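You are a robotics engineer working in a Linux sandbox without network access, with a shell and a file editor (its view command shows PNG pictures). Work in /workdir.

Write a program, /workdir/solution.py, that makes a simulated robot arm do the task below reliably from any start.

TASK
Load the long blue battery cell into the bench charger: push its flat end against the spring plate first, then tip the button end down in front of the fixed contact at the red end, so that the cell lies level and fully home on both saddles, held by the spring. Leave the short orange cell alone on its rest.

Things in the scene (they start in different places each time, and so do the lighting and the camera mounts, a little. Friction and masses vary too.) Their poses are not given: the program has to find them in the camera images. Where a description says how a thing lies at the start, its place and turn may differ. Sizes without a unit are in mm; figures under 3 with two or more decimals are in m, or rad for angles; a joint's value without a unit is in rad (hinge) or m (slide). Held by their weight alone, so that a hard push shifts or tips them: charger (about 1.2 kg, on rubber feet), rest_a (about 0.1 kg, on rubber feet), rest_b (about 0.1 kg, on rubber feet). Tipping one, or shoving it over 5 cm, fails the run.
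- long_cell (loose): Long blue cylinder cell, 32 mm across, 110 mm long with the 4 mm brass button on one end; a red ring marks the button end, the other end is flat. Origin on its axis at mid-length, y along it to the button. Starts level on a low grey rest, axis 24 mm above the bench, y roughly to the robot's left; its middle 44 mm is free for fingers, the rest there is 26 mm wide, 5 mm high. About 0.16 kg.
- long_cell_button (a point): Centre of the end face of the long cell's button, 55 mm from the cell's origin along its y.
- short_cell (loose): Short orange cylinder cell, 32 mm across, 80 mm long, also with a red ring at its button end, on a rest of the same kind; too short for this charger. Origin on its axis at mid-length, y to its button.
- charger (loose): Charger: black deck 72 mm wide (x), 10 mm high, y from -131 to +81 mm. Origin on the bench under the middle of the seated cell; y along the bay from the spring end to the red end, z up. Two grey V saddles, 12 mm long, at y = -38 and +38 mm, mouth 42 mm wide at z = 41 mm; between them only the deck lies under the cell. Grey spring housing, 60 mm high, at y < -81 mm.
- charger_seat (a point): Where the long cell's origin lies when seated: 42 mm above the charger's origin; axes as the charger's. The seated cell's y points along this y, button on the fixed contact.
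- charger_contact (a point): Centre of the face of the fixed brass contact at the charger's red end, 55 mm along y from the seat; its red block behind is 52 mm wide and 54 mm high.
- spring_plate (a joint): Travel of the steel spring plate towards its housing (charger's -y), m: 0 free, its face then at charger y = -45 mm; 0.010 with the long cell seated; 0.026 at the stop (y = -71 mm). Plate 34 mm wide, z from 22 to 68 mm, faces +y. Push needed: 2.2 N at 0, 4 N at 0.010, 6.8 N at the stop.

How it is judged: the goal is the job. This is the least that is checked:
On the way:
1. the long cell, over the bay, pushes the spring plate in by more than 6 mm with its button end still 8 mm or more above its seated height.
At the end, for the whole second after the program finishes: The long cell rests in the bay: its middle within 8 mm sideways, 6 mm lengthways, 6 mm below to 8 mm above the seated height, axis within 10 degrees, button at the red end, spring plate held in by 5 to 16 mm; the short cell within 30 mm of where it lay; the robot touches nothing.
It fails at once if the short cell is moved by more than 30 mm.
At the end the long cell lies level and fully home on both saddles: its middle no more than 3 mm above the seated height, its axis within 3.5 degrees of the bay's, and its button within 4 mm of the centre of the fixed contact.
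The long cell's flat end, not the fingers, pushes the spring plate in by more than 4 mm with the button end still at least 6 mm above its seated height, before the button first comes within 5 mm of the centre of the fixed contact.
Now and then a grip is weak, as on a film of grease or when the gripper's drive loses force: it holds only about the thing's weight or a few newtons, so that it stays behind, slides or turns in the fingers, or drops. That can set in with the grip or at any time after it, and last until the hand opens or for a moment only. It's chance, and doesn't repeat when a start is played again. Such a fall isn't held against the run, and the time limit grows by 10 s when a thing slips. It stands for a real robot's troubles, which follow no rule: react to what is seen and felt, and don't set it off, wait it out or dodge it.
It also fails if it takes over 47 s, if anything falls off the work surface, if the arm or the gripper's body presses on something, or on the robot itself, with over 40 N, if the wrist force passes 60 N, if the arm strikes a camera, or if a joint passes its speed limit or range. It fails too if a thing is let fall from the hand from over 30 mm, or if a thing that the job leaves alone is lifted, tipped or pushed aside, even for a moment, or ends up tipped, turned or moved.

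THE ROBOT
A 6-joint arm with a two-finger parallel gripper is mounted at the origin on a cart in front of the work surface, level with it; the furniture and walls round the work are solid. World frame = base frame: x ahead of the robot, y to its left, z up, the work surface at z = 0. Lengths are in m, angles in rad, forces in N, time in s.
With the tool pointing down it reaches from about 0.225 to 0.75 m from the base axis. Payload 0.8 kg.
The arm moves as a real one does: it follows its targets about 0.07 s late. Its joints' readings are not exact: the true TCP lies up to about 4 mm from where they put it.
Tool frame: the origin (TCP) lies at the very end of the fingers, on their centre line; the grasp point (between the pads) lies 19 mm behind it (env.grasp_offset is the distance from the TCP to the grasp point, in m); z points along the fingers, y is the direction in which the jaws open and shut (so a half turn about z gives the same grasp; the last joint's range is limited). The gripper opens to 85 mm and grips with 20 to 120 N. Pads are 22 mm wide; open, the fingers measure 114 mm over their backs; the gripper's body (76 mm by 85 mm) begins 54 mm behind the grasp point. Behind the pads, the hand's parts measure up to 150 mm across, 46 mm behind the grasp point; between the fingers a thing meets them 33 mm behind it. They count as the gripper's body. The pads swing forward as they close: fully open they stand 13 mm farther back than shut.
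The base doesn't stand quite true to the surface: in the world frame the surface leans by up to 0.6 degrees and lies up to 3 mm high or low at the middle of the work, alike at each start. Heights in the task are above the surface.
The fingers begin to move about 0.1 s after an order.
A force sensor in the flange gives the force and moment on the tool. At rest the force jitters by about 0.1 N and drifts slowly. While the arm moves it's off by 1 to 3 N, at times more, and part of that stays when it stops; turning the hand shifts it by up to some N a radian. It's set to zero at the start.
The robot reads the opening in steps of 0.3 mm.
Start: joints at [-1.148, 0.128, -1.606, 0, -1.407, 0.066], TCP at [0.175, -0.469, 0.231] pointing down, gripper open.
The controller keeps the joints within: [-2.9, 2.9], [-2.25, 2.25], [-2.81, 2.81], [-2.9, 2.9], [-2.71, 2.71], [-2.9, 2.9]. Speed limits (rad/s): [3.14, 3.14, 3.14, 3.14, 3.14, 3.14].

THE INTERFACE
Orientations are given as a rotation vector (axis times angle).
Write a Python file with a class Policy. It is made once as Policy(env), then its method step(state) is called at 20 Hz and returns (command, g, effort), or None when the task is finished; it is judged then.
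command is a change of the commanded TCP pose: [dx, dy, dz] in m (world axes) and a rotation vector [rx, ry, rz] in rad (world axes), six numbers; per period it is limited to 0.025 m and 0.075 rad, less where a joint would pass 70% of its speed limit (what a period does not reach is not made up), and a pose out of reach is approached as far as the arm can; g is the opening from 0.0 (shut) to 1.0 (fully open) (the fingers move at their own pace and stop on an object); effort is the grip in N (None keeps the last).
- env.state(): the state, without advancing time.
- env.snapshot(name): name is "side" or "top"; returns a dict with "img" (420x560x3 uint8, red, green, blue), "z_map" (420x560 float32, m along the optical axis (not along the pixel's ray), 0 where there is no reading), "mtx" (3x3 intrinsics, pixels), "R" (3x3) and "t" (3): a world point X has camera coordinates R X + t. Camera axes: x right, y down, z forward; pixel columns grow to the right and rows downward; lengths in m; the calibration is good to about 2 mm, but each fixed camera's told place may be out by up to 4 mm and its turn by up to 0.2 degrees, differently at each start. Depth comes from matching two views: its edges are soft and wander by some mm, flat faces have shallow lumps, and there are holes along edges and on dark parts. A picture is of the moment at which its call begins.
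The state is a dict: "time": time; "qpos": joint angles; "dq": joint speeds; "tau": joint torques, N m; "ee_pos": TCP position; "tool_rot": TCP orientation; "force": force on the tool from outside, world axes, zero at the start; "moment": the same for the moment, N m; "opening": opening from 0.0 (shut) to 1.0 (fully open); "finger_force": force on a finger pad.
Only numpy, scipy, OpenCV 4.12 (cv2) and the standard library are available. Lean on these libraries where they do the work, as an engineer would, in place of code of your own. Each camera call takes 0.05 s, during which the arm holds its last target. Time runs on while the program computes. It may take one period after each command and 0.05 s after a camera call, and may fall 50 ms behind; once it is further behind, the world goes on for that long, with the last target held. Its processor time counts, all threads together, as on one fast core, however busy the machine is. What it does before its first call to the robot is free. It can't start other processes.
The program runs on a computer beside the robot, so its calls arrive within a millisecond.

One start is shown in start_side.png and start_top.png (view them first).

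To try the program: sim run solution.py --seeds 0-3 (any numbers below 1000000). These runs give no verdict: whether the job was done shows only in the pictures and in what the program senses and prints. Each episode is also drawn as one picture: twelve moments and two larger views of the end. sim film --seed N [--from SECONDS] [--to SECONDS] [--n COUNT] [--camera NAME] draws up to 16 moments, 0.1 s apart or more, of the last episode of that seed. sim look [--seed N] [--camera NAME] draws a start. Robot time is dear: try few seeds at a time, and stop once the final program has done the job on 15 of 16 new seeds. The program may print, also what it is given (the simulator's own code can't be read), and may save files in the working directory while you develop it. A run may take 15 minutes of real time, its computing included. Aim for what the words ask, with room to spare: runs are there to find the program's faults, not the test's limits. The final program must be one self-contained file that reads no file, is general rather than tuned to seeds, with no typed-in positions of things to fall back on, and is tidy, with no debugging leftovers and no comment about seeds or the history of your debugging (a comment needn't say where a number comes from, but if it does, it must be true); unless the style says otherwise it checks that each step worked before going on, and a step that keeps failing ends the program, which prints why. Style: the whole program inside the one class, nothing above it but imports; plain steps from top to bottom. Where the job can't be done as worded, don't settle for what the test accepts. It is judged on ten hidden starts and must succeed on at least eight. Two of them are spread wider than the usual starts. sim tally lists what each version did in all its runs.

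View /workdir/start_side.png

View /workdir/start_top.png

```bash
cd /workdir; ls -la; sim --help; sim run --help; sim look --help; sim film --help; nproc; python3 -V
```

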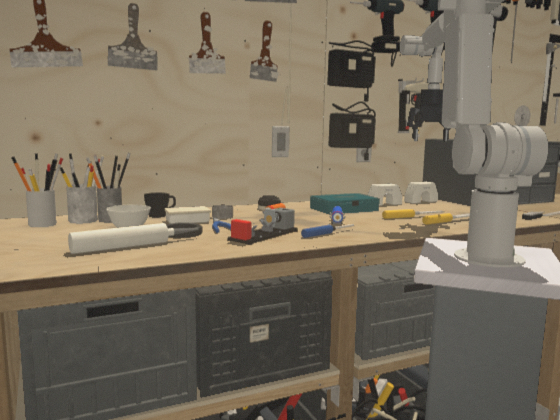

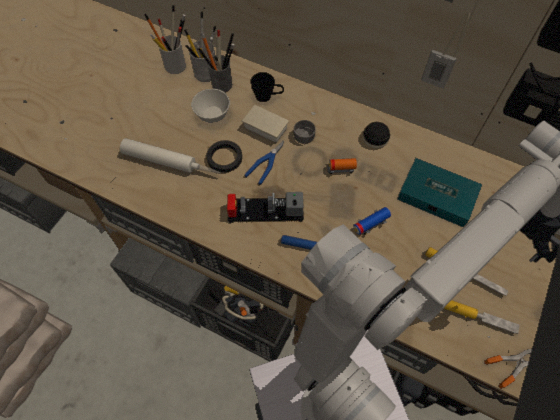

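```text
total 752
drwxr-xr-x  3 agent agent   4096 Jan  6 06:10 .
drwxr-xr-x 23 root  root    4096 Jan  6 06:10 ..
drwxr-xr-x  2 agent agent   4096 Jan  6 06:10 pics
-rw-r--r--  1 agent agent 355768 Jan  1  1970 start_side.png
-rw-r--r--  1 agent agent 401116 Jan  1  1970 start_top.png
usage: sim [-h] {run,look,film,tally} ...

positional arguments:
  {run,look,film,tally}

options:
  -h, --help            show this help message and exit
usage: sim run [-h] [--seeds SEEDS] [--film] program

positional arguments:
  program

options:
  -h, --help     show this help message and exit
  --seeds SEEDS
  --film
usage: sim look [-h] [--seed SEED] [--camera CAMERA]

options:
  -h, --help       show this help message and exit
  --seed SEED
  --camera CAMERA
usage: sim film [-h] [--seed SEED] [--from START] [--to STOP] [--n N]
                [--camera CAMERA]

options:
  -h, --help       show this help message and exit
  --seed SEED
  --from START
  --to STOP
  --n N
  --camera CAMERA
4
Python 3.13.15
```

```bash
cd /workdir; mkdir -p dev data; cat > dev/grab.py <<'E'
import numpy as np, pickle, time, os
class Policy:
    def __init__(s, env):
        s.env=env
        print([a for a in dir(env) if not a.startswith('_')], env.grasp_offset)
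    def step(s, st):
        d={'st':st}
        for n in ('top','side'):
            d[n]=[s.env.snapshot(n) for _ in range(4)]
        k=len(os.listdir('/workdir/data'))
        pickle.dump(d,open(f'/workdir/data/g{k:02d}.pkl','wb'))
        print(k,st)
        for n in ('top','side'):
            c=d[n][0]; print(n,c['mtx'][0],-c['R'].T@c['t'],c['R'][2])
        return None
E
time sim run dev/grab.py --seeds 0-7; ls data pics
```

```text
seed 0: ran (1.7 s)
  peaks (forces smoothed over 0.04 s; joint_speed as a share of its limit): {'wrist_N': 0.02, 'joint_speed': 0.0}
  printed:
    ['IKError', 'grasp_offset', 'snapshot', 'state'] 0.0187
    1 {'time': 0.0, 'qpos': array([-1.14830599e+00,  1.28228572e-01, -1.60730694e+00,  1.39440168e-04,
           -1.40699634e+00,  6.58912614e-02]), 'dq': array([ 1.97445152e-03, -1.29501330e-03, -2.93621716e-03, -1.36714111e-03,
           -3.64633609e-03, -6.13187675e-05]), 'tau': array([ 4.62272098e-02, -1.76256145e+01,  1.27466604e+01, -5.15082918e-01,
            1.24047380e-02,  1.70578279e-03]), 'ee_pos': array([ 0.17452367, -0.46819703,  0.23085574]), 'tool_rot': array([-2.57987529e+00,  1.79166558e+00,  1.15281926e-03]), 'force': array([0., 0., 0.]), 'moment': array([-4.24221577e-05, -5.96893312e-04,  3.61066972e-04]), 'finger_force': 0.0, 'opening': 1.0011709601873535}
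    top [494.91404781   0.         287.67722404] [-0.06734777  0.18472726  1.22565958] [ 0.42918109 -0.15995408 -0.88894223]
    side [501.90071246   0.         282.41026798] [0.06024838 1.19840706 0.27715442] [ 0.31325762 -0.93531858 -0.16446524]
seed 1: ran (1.7 s)
  peaks (forces smoothed over 0.04 s; joint_speed as a share of its limit): {'wrist_N': 0.02, 'joint_speed': 0.0}
  printed:
    ['IKError', 'grasp_offset', 'snapshot', 'state'] 0.0187
    3 {'time': 0.0, 'qpos': array([-1.14830199e+00,  1.28232239e-01, -1.60731252e+00,  1.35457228e-04,
           -1.40699521e+00,  6.59018453e-02]), 'dq': array([-5.51540527e-04,  4.85634924e-04, -2.39746661e-03,  1.09241055e-06,
            3.38271130e-03,  3.12590311e-03]), 'tau': array([ 4.71323594e-02, -1.76310880e+01,  1.27487263e+01, -5.14463045e-01,
            1.70171785e-02,  3.92315159e-03]), 'ee_pos': array([ 0.17452372, -0.46819518,  0.23085156]), 'tool_rot': array([-2.57986931e+00,  1.79167276e+00,  1.16693086e-03]), 'force': array([0., 0., 0.]), 'moment': array([0.00691833, 0.00461196, 0.0026069 ]), 'finger_force': 0.0, 'opening': 1.0011709601873535}
    top [494.91404781   0.         287.67722404] [-0.06511432  0.17329152  1.22271283] [ 0.40777443 -0.16702413 -0.89767642]
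    side [501.90071246   0.         282.41026798] [0.07790299 1.2035295  0.30003568] [ 0.29495453 -0.93683644 -0.1879875 ]
seed 2: ran (1.7 s)
  peaks (forces smoothed over 0.04 s; joint_speed as a share of its limit): {'wrist_N': 0.02, 'joint_speed': 0.0}
  printed:
    ['IKError', 'grasp_offset', 'snapshot', 'state'] 0.0187
    0 {'time': 0.0, 'qpos': array([-1.14829660e+00,  1.28232376e-01, -1.60730995e+00,  1.39067028e-04,
           -1.40699956e+00,  6.59050555e-02]), 'dq': array([-0.00100706, -0.00179498,  0.00304465,  0.00147105,  0.00161277,
           -0.00274724]), 'tau': array([ 4.62422046e-02, -1.76347673e+01,  1.27464973e+01, -5.15166128e-01,
            1.27834812e-02, -2.97050697e-03]), 'ee_pos': array([ 0.17452707, -0.46819345,  0.2308525 ]), 'tool_rot': array([-2.57986741e+00,  1.79166842e+00,  1.16663170e-03]), 'force': array([0., 0., 0.]), 'moment': array([-0.0001062 ,  0.00100508,  0.00075793]), 'finger_force': 0.0, 'opening': 1.0011709601873535}
    top [494.91404781   0.         287.67722404] [-0.08044665  0.16663376  1.24941117] [ 0.42053865 -0.15325272 -0.89423758]
    side [501.90071246   0.         282.41026798] [0.0823992  1.19726254 0.29472271] [ 0.31730589 -0.93213216 -0.17448957]
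seed 3: ran (1.7 s)
  peaks (forces smoothed over 0.04 s; joint_speed as a share of its limit): {'wrist_N': 0.02, 'joint_speed': 0.0}
  printed:
    ['IKError', 'grasp_offset', 'snapshot', 'state'] 0.0187
    2 {'time': 0.0, 'qpos': array([-1.14830048e+00,  1.28231656e-01, -1.60731394e+00,  1.38612299e-04,
           -1.40698983e+00,  6.58997369e-02]), 'dq': array([-0.00160862,  0.0016668 ,  0.00112154,  0.00219818, -0.00132218,
           -0.00188943]), 'tau': array([ 4.27486957e-02, -1.76409489e+01,  1.27455569e+01, -5.10483298e-01,
            1.47531526e-02, -5.62402077e-04]), 'ee_pos': array([ 0.17452573, -0.46819551,  0.23085107]), 'tool_rot': array([-2.57987182e+00,  1.79166858e+00,  1.15829378e-03]), 'force': array([0., 0., 0.]), 'moment': array([-0.00544642,  0.00085306,  0.00415194]), 'finger_force': 0.0, 'opening': 1.0011709601873535}
    top [494.91404781   0.         287.67722404] [-0.06498991  0.16609895  1.24466171] [ 0.41394461 -0.15341558 -0.89728118]
    side [501.90071246   0.         282.41026798] [0.05998547 1.19392486 0.29118389] [ 0.32582712 -0.92775876 -0.18193506]
seed 4: ran (1.7 s)
  peaks (forces smoothed over 0.04 s; joint_speed as a share of its limit): {'wrist_N': 0.02, 'joint_speed': 0.0}
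  printed:
    ['IKError', 'grasp_offset', 'snapshot', 'state'] 0.0187
    5 {'time': 0.0, 'qpos': array([-1.14830104e+00,  1.28232408e-01, -1.60731108e+00,  1.41820756e-04,
           -1.40699438e+00,  6.58994641e-02]), 'dq': array([-0.00025138,  0.0007067 , -0.0003172 , -0.00147737, -0.00228652,
            0.00080758]), 'tau': array([ 4.55142721e-02, -1.76380059e+01,  1.27455382e+01, -5.13510873e-01,
            9.05061018e-03, -2.24793789e-03]), 'ee_pos': array([ 0.1745262 , -0.46819492,  0.23085186]), 'tool_rot': array([-2.57986783e+00,  1.79166737e+00,  1.15900877e-03]), 'force': array([0., 0., 0.]), 'moment': array([ 0.00096615, -0.00180703,  0.008456  ]), 'finger_force': 0.0, 'opening': 1.0011709601873535}
    top [494.91404781   0.         287.67722404] [-0.06334855  0.17179714  1.22016975] [ 0.42916731 -0.1668462  -0.88768112]
    side [501.90071246   0.         282.41026798] [0.06701555 1.20548669 0.30060939] [ 0.31870248 -0.93203753 -0.17243774]
seed 5: ran (1.7 s)
  peaks (forces smoothed over 0.04 s; joint_speed as a share of its limit): {'wrist_N': 0.02, 'joint_speed': 0.0}
  printed:
    ['IKError', 'grasp_offset', 'snapshot', 'state'] 0.0187
    4 {'time': 0.0, 'qpos': array([-1.14830018e+00,  1.28228165e-01, -1.60731212e+00,  1.32510260e-04,
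           -1.40699362e+00,  6.58944363e-02]), 'dq': array([ 0.00114041,  0.0036968 , -0.00105905, -0.00310712,  0.00052522,
           -0.00011875]), 'tau': array([ 4.59271420e-02, -1.76456560e+01,  1.27413575e+01, -5.11587035e-01,
            7.93032686e-03,  1.97943782e-03]), 'ee_pos': array([ 0.17452406, -0.46819588,  0.2308539 ]), 'tool_rot': array([-2.57988261e+00,  1.79166346e+00,  1.16110963e-03]), 'force': array([0., 0., 0.]), 'moment': array([-0.00813797, -0.00286222, -0.00069428]), 'finger_force': 0.0, 'opening': 1.0011709601873535}
    top [494.91404781   0.         287.67722404] [-0.08939292  0.17224488  1.24973801] [ 0.43297565 -0.16047294 -0.88700649]
    side [501.90071246   0.         282.41026798] [0.08987375 1.19358293 0.28470547] [ 0.30063701 -0.93685886 -0.1786417 ]
seed 6: ran (1.7 s)
  peaks (forces smoothed over 0.04 s; joint_speed as a share of its limit): {'wrist_N': 0.02, 'joint_speed': 0.0}
  printed:
    ['IKError', 'grasp_offset', 'snapshot', 'state'] 0.0187
    6 {'time': 0.0, 'qpos': array([-1.14830635e+00,  1.28227508e-01, -1.60731226e+00,  1.36895670e-04,
           -1.40700089e+00,  6.59043648e-02]), 'dq': array([-0.00182684,  0.00299105,  0.00099089, -0.00176579, -0.00177081,
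            0.00108009]), 'tau': array([ 4.42163360e-02, -1.76384464e+01,  1.27462211e+01, -5.09599299e-01,
            1.67781644e-02,  1.90262633e-03]), 'ee_pos': array([ 0.17452143, -0.46819434,  0.23085398]), 'tool_rot': array([-2.57986164e+00,  1.79168104e+00,  1.16671370e-03]), 'force': array([0., 0., 0.]), 'moment': array([ 0.00100656, -0.00544606,  0.00375526]), 'finger_force': 0.0, 'opening': 1.0011709601873535}
    top [494.91404781   0.         287.67722404] [-0.08073178  0.15302395  1.24909248] [ 0.41587449 -0.14752903 -0.89737595]
    side [501.90071246   0.         282.41026798] [0.06404338 1.19139359 0.29975446] [ 0.31824925 -0.9289314  -0.18921911]
seed 7: ran (1.7 s)
  peaks (forces smoothed over 0.04 s; joint_speed as a share of its limit): {'wrist_N': 0.02, 'joint_speed': 0.0}
  printed:
    ['IKError', 'grasp_offset', 'snapshot', 'state'] 0.0187
    7 {'time': 0.0, 'qpos': array([-1.14830488e+00,  1.28232544e-01, -1.60731311e+00,  1.30973630e-04,
           -1.40699434e+00,  6.58957321e-02]), 'dq': array([-1.30876551e-03, -2.02961848e-05,  9.14786330e-04,  4.82082058e-04,
            2.42828757e-03, -2.17277383e-03]), 'tau': array([ 4.54058893e-02, -1.76337404e+01,  1.27428380e+01, -5.05618645e-01,
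            9.58518714e-03, -5.76857574e-03]), 'ee_pos': array([ 0.17452117, -0.46819629,  0.23085134]), 'tool_rot': array([-2.57987594e+00,  1.79166982e+00,  1.17055030e-03]), 'force': array([0., 0., 0.]), 'moment': array([ 0.00641777, -0.00223696, -0.00592556]), 'finger_force': 0.0, 'opening': 1.0011709601873535}
    top [494.91404781   0.         287.67722404] [-0.06331268  0.18328686  1.21893963] [ 0.41532844 -0.18702613 -0.8902379 ]
    side [501.90071246   0.         282.41026798] [0.0624985  1.17830074 0.27011116] [ 0.32103977 -0.93386175 -0.15759344]
8 run
data:
g00.pkl
g01.pkl
g02.pkl
g03.pkl
g04.pkl
g05.pkl
g06.pkl
g07.pkl

pics:

real	1m29.449s
user	0m0.072s
sys	0m0.023s
```

```bash
cd /workdir; cat > dev/v1.py <<'E'
import numpy as np, pickle, cv2, glob
def cloud(c):
    z=c['z_map']; v,u=np.indices(z.shape); K=c['mtx']
    P=np.stack([(u-K[0,2])/K[0,0]*z,(v-K[1,2])/K[1,1]*z,z],-1)
    return (P-c['t'])@c['R']
if __name__=='__main__':
  T=[];S=[];H=[]
  for f in sorted(glob.glob('data/g*.pkl')):
    d=pickle.load(open(f,'rb'))
    c=d['top'][0]
    T.append(cv2.resize(c['img'][130:290,190:430,::-1],None,fx=3,fy=3,interpolation=cv2.INTER_CUBIC))
    P=cloud(c); h=np.clip((P[...,2]+.01)/.08*255,0,255).astype(np.uint8); h=cv2.applyColorMap(h,cv2.COLORMAP_TURBO); h[c['z_map']==0]=0
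    H.append(cv2.resize(h[130:290,190:430],None,fx=3,fy=3,interpolation=cv2.INTER_NEAREST))
    S.append(cv2.resize(d['side'][0]['img'][170:270,180:420,::-1],None,fx=3,fy=3,interpolation=cv2.INTER_CUBIC))
    z=np.array([x['z_map'] for x in d['top']]); m=(z>0).all(0); print(c['mtx'].ravel(),np.median(z.std(0)[m]), np.array([x['img'] for x in d['top']]).std(0).mean())
  g=lambda L:np.vstack([np.hstack(L[i:i+2]) for i in range(0,len(L),2)])
  cv2.imwrite('pics/t.png',g(T));cv2.imwrite('pics/s.png',g(S));cv2.imwrite('pics/h.png',g(H))
E
python3 dev/v1.py
```

View /workdir/pics/t.png

View /workdir/pics/s.png

View /workdir/pics/h.png

```text
[494.91404781   0.         287.67722404   0.         494.91404781
 210.57052904   0.           0.           1.        ] 0.003141821 1.9123927998394263
[494.91404781   0.         287.67722404   0.         494.91404781
 210.57052904   0.           0.           1.        ] 0.0031076875 1.8736342224044422
[494.91404781   0.         287.67722404   0.         494.91404781
 210.57052904   0.           0.           1.        ] 0.0031196047 1.915650353502978
[494.91404781   0.         287.67722404   0.         494.91404781
 210.57052904   0.           0.           1.        ] 0.003042428 1.9449324905841252
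[494.91404781   0.         287.67722404   0.         494.91404781
 210.57052904   0.           0.           1.        ] 0.0031789953 2.0170408215095907
[494.91404781   0.         287.67722404   0.         494.91404781
 210.57052904   0.           0.           1.        ] 0.0030516565 1.9289120061972023
[494.91404781   0.         287.67722404   0.         494.91404781
 210.57052904   0.           0.           1.        ] 0.0031209402 1.9674473296692765
[494.91404781   0.         287.67722404   0.         494.91404781
 210.57052904   0.           0.           1.        ] 0.0029932149 2.0658201333768065
```

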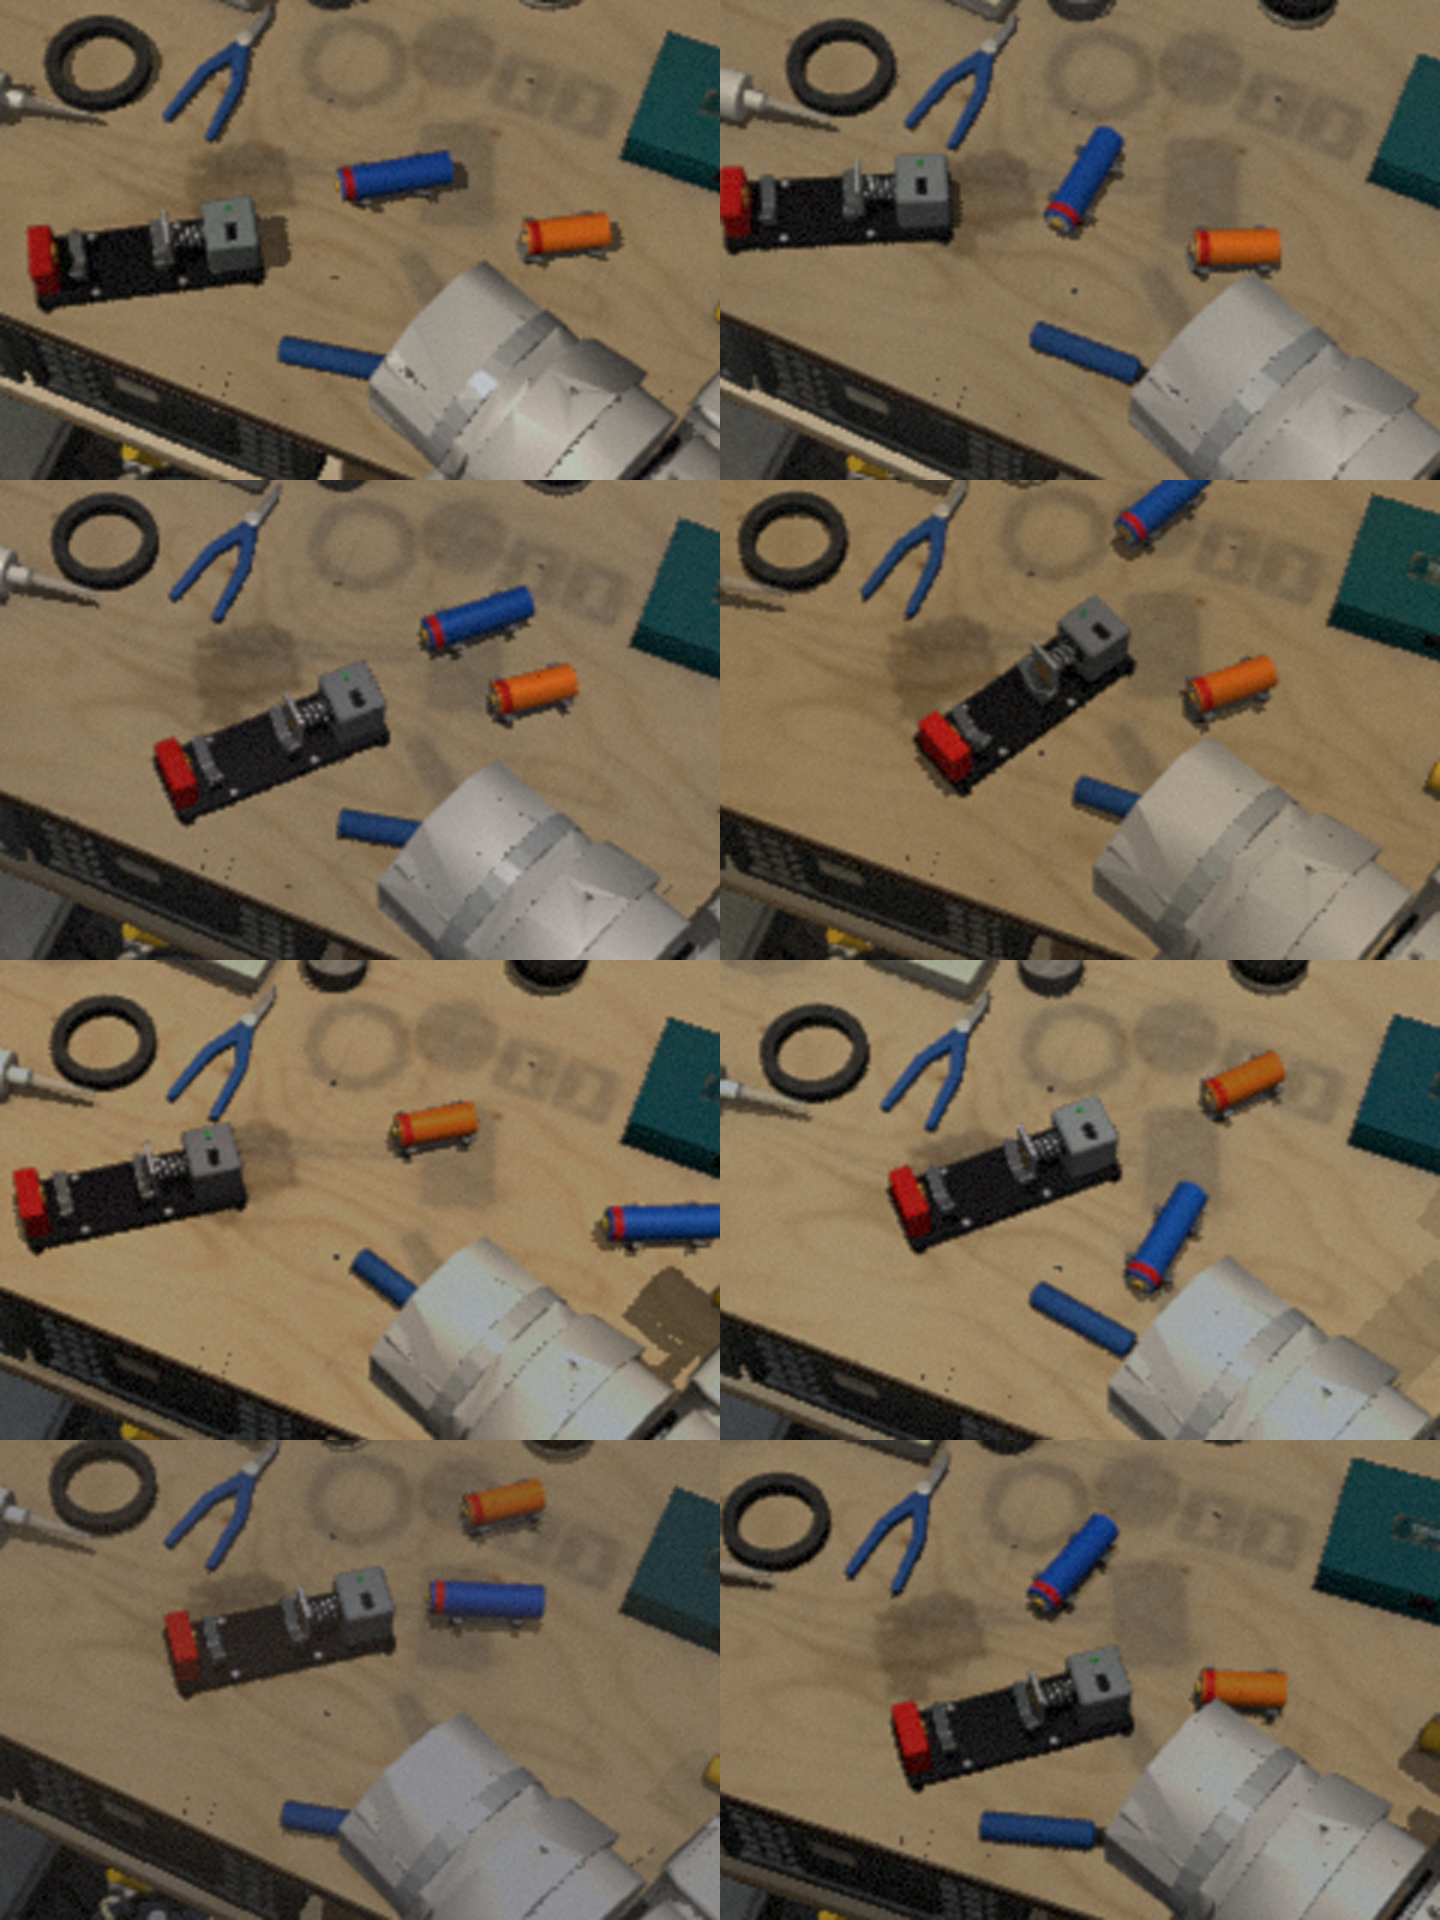

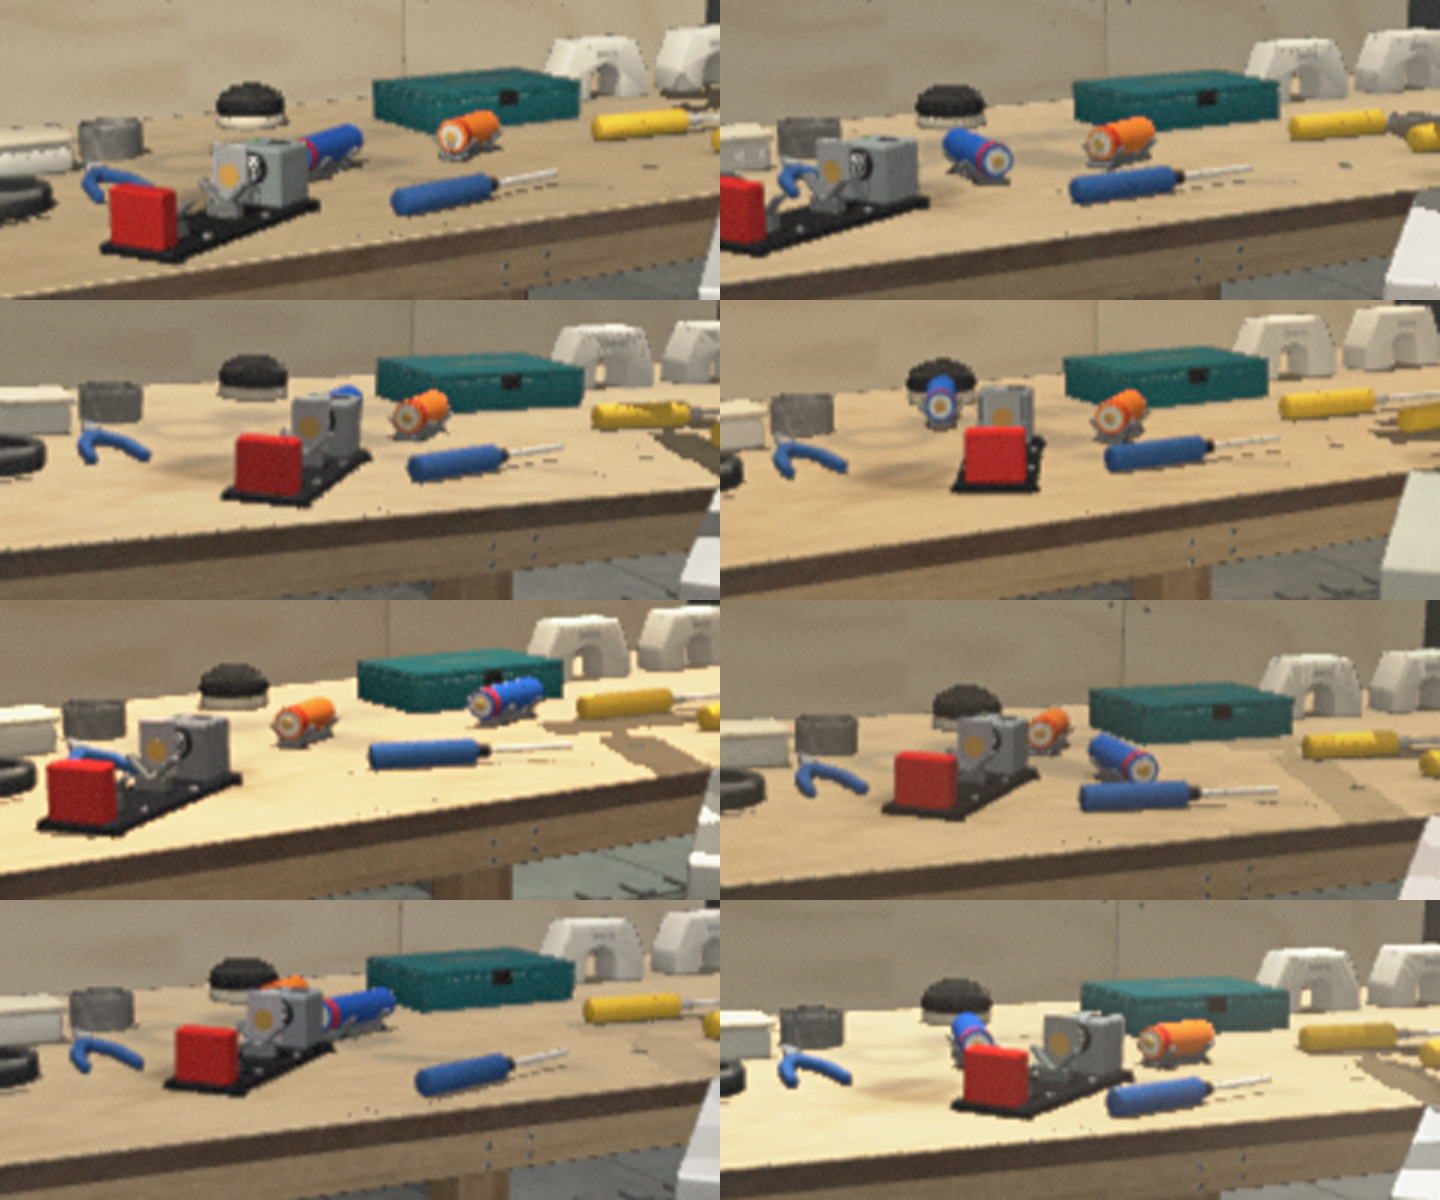

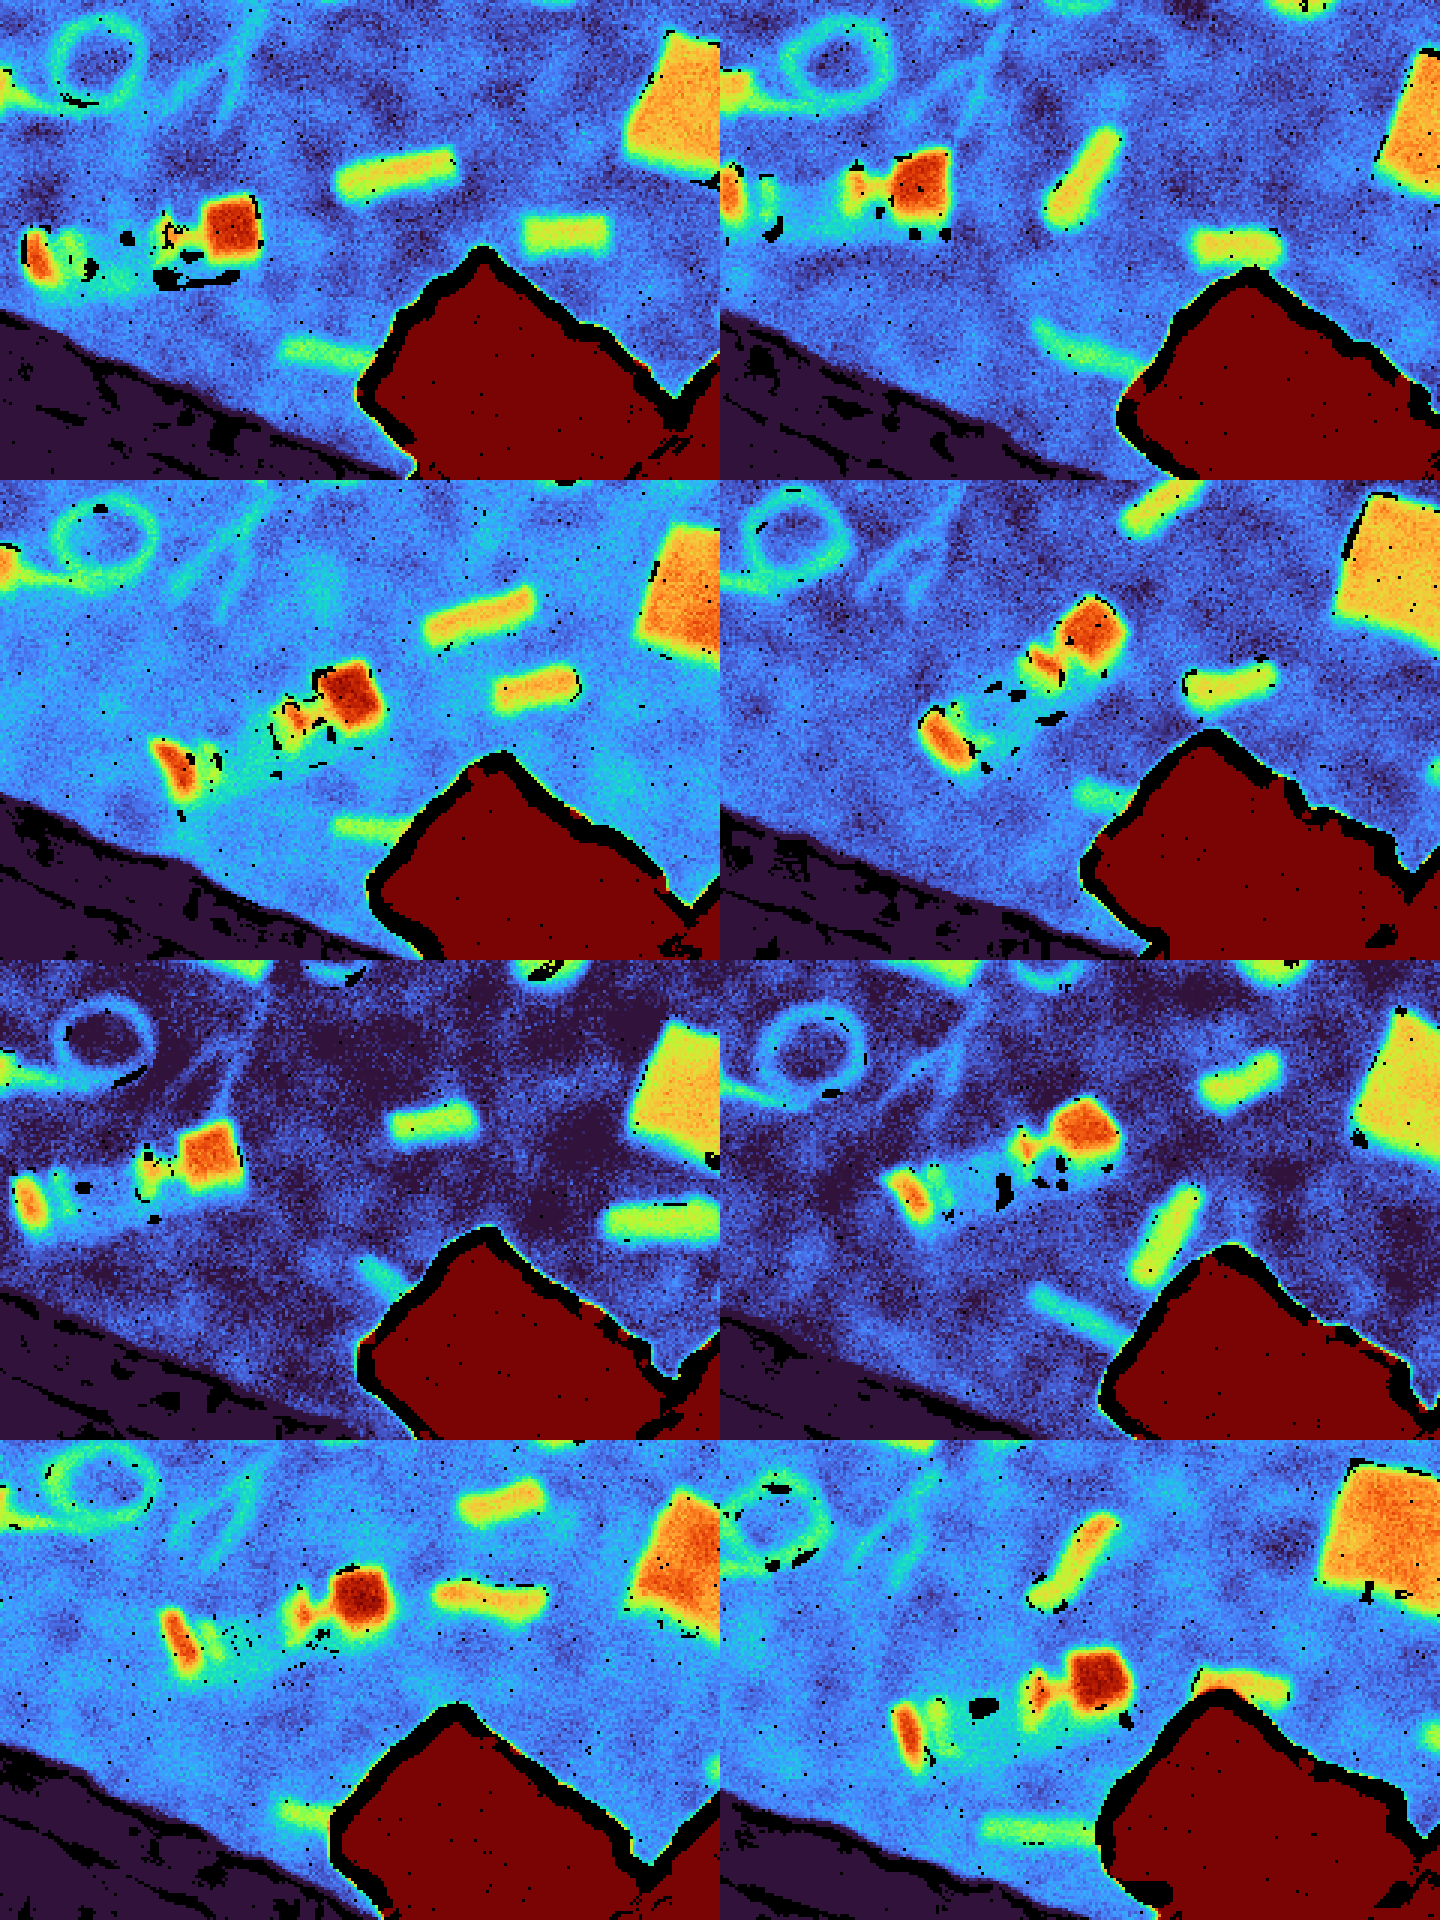

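```bash
cd /workdir; cat > dev/v2.py <<'E'
import numpy as np, pickle, cv2, glob
from v1 import cloud
L=[]
def crop(img,x,y,w=96,h=60,s=8): return cv2.resize(img[y:y+h,x:x+w,::-1],None,fx=s,fy=s,interpolation=cv2.INTER_NEAREST)
D=[pickle.load(open(f,'rb')) for f in sorted(glob.glob('data/g*.pkl'))]
av=lambda d,n:np.mean([c['img'] for c in d[n]],0).astype(np.uint8)
a=[crop(av(D[0],'top'),192,180),crop(av(D[0],'top'),295,165),crop(av(D[5],'top'),240,170),crop(av(D[5],'top'),300,190),crop(av(D[0],'side'),205,200),crop(av(D[1],'side'),205,200)]
cv2.imwrite('pics/z.png',np.vstack([np.hstack(a[i:i+2]) for i in (0,2,4)]))
# bird view of heights
H=np.zeros((800,800,3),np.uint8)
for n in('top','side'):
  c=D[0][n][0];P=cloud(c)[c['z_map']>0]; P=P[np.argsort(P[:,2])]
  r=((1.0-P[:,0])*500).astype(int);q=((0.7-P[:,1])*500).astype(int);m=(r>=0)&(r<800)&(q>=0)&(q<800)
  col=cv2.applyColorMap(np.clip((P[m,2]+.1)/.6*255,0,255).astype(np.uint8)[:,None],cv2.COLORMAP_TURBO)[:,0]
  for i in (0,-1):
    for j in (0,-1): H[r[m]+i,q[m]+j]=col
for k in range(0,800,50): H[k,::4]=255;H[::4,k]=255
cv2.circle(H,(350,500),6,(255,255,255),-1)
cv2.imwrite('pics/b.png',H)
for d in D:
  o=[]
  for n in('top','side'):
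    P=np.mean([cloud(c) for c in d[n]],0); ok=np.all([c['z_map']>0 for c in d[n]],0)
    m=ok&(abs(P[...,2])<.015)&(P[...,0]>.3)&(P[...,0]<.7)&(abs(P[...,1])<.45); Q=P[m]
    for it in range(4):
      A=np.c_[Q[:,:2]-[.48,0],np.ones(len(Q))];k=np.linalg.lstsq(A,Q[:,2],rcond=None)[0];r=Q[:,2]-A@k;Q=Q[abs(r)<2.2*r.std()]
    o+=list(k*1000)+[r.std()*1000]
  print(np.round(o,1))
E
python3 dev/v2.py
```

View /workdir/pics/z.png

View /workdir/pics/b.png

```text
[-6.1  5.   0.9  2.3  4.1  0.7 -8.1  3.1]
[-2.8  2.3  0.4  2.1  2.5 -4.3 -8.6  2.9]
[ -7.8   1.5   6.    2.3   0.  -10.8   2.4   2.7]
[-5.6  5.4 -0.3  2.2  0.3 -8.7 -1.9  2.5]
[-8.8  4.1 -5.6  2.4  2.8 -7.5 -2.7  3.6]
[-7.1  2.  -4.7  2.4  5.5 -5.9 -6.4  2.9]
[  2.3  -0.1   4.2   2.1  10.8 -10.7   0.8   2.8]
[ -1.6   3.6   4.3   2.3   6.3 -10.3  -1.    2.9]
```

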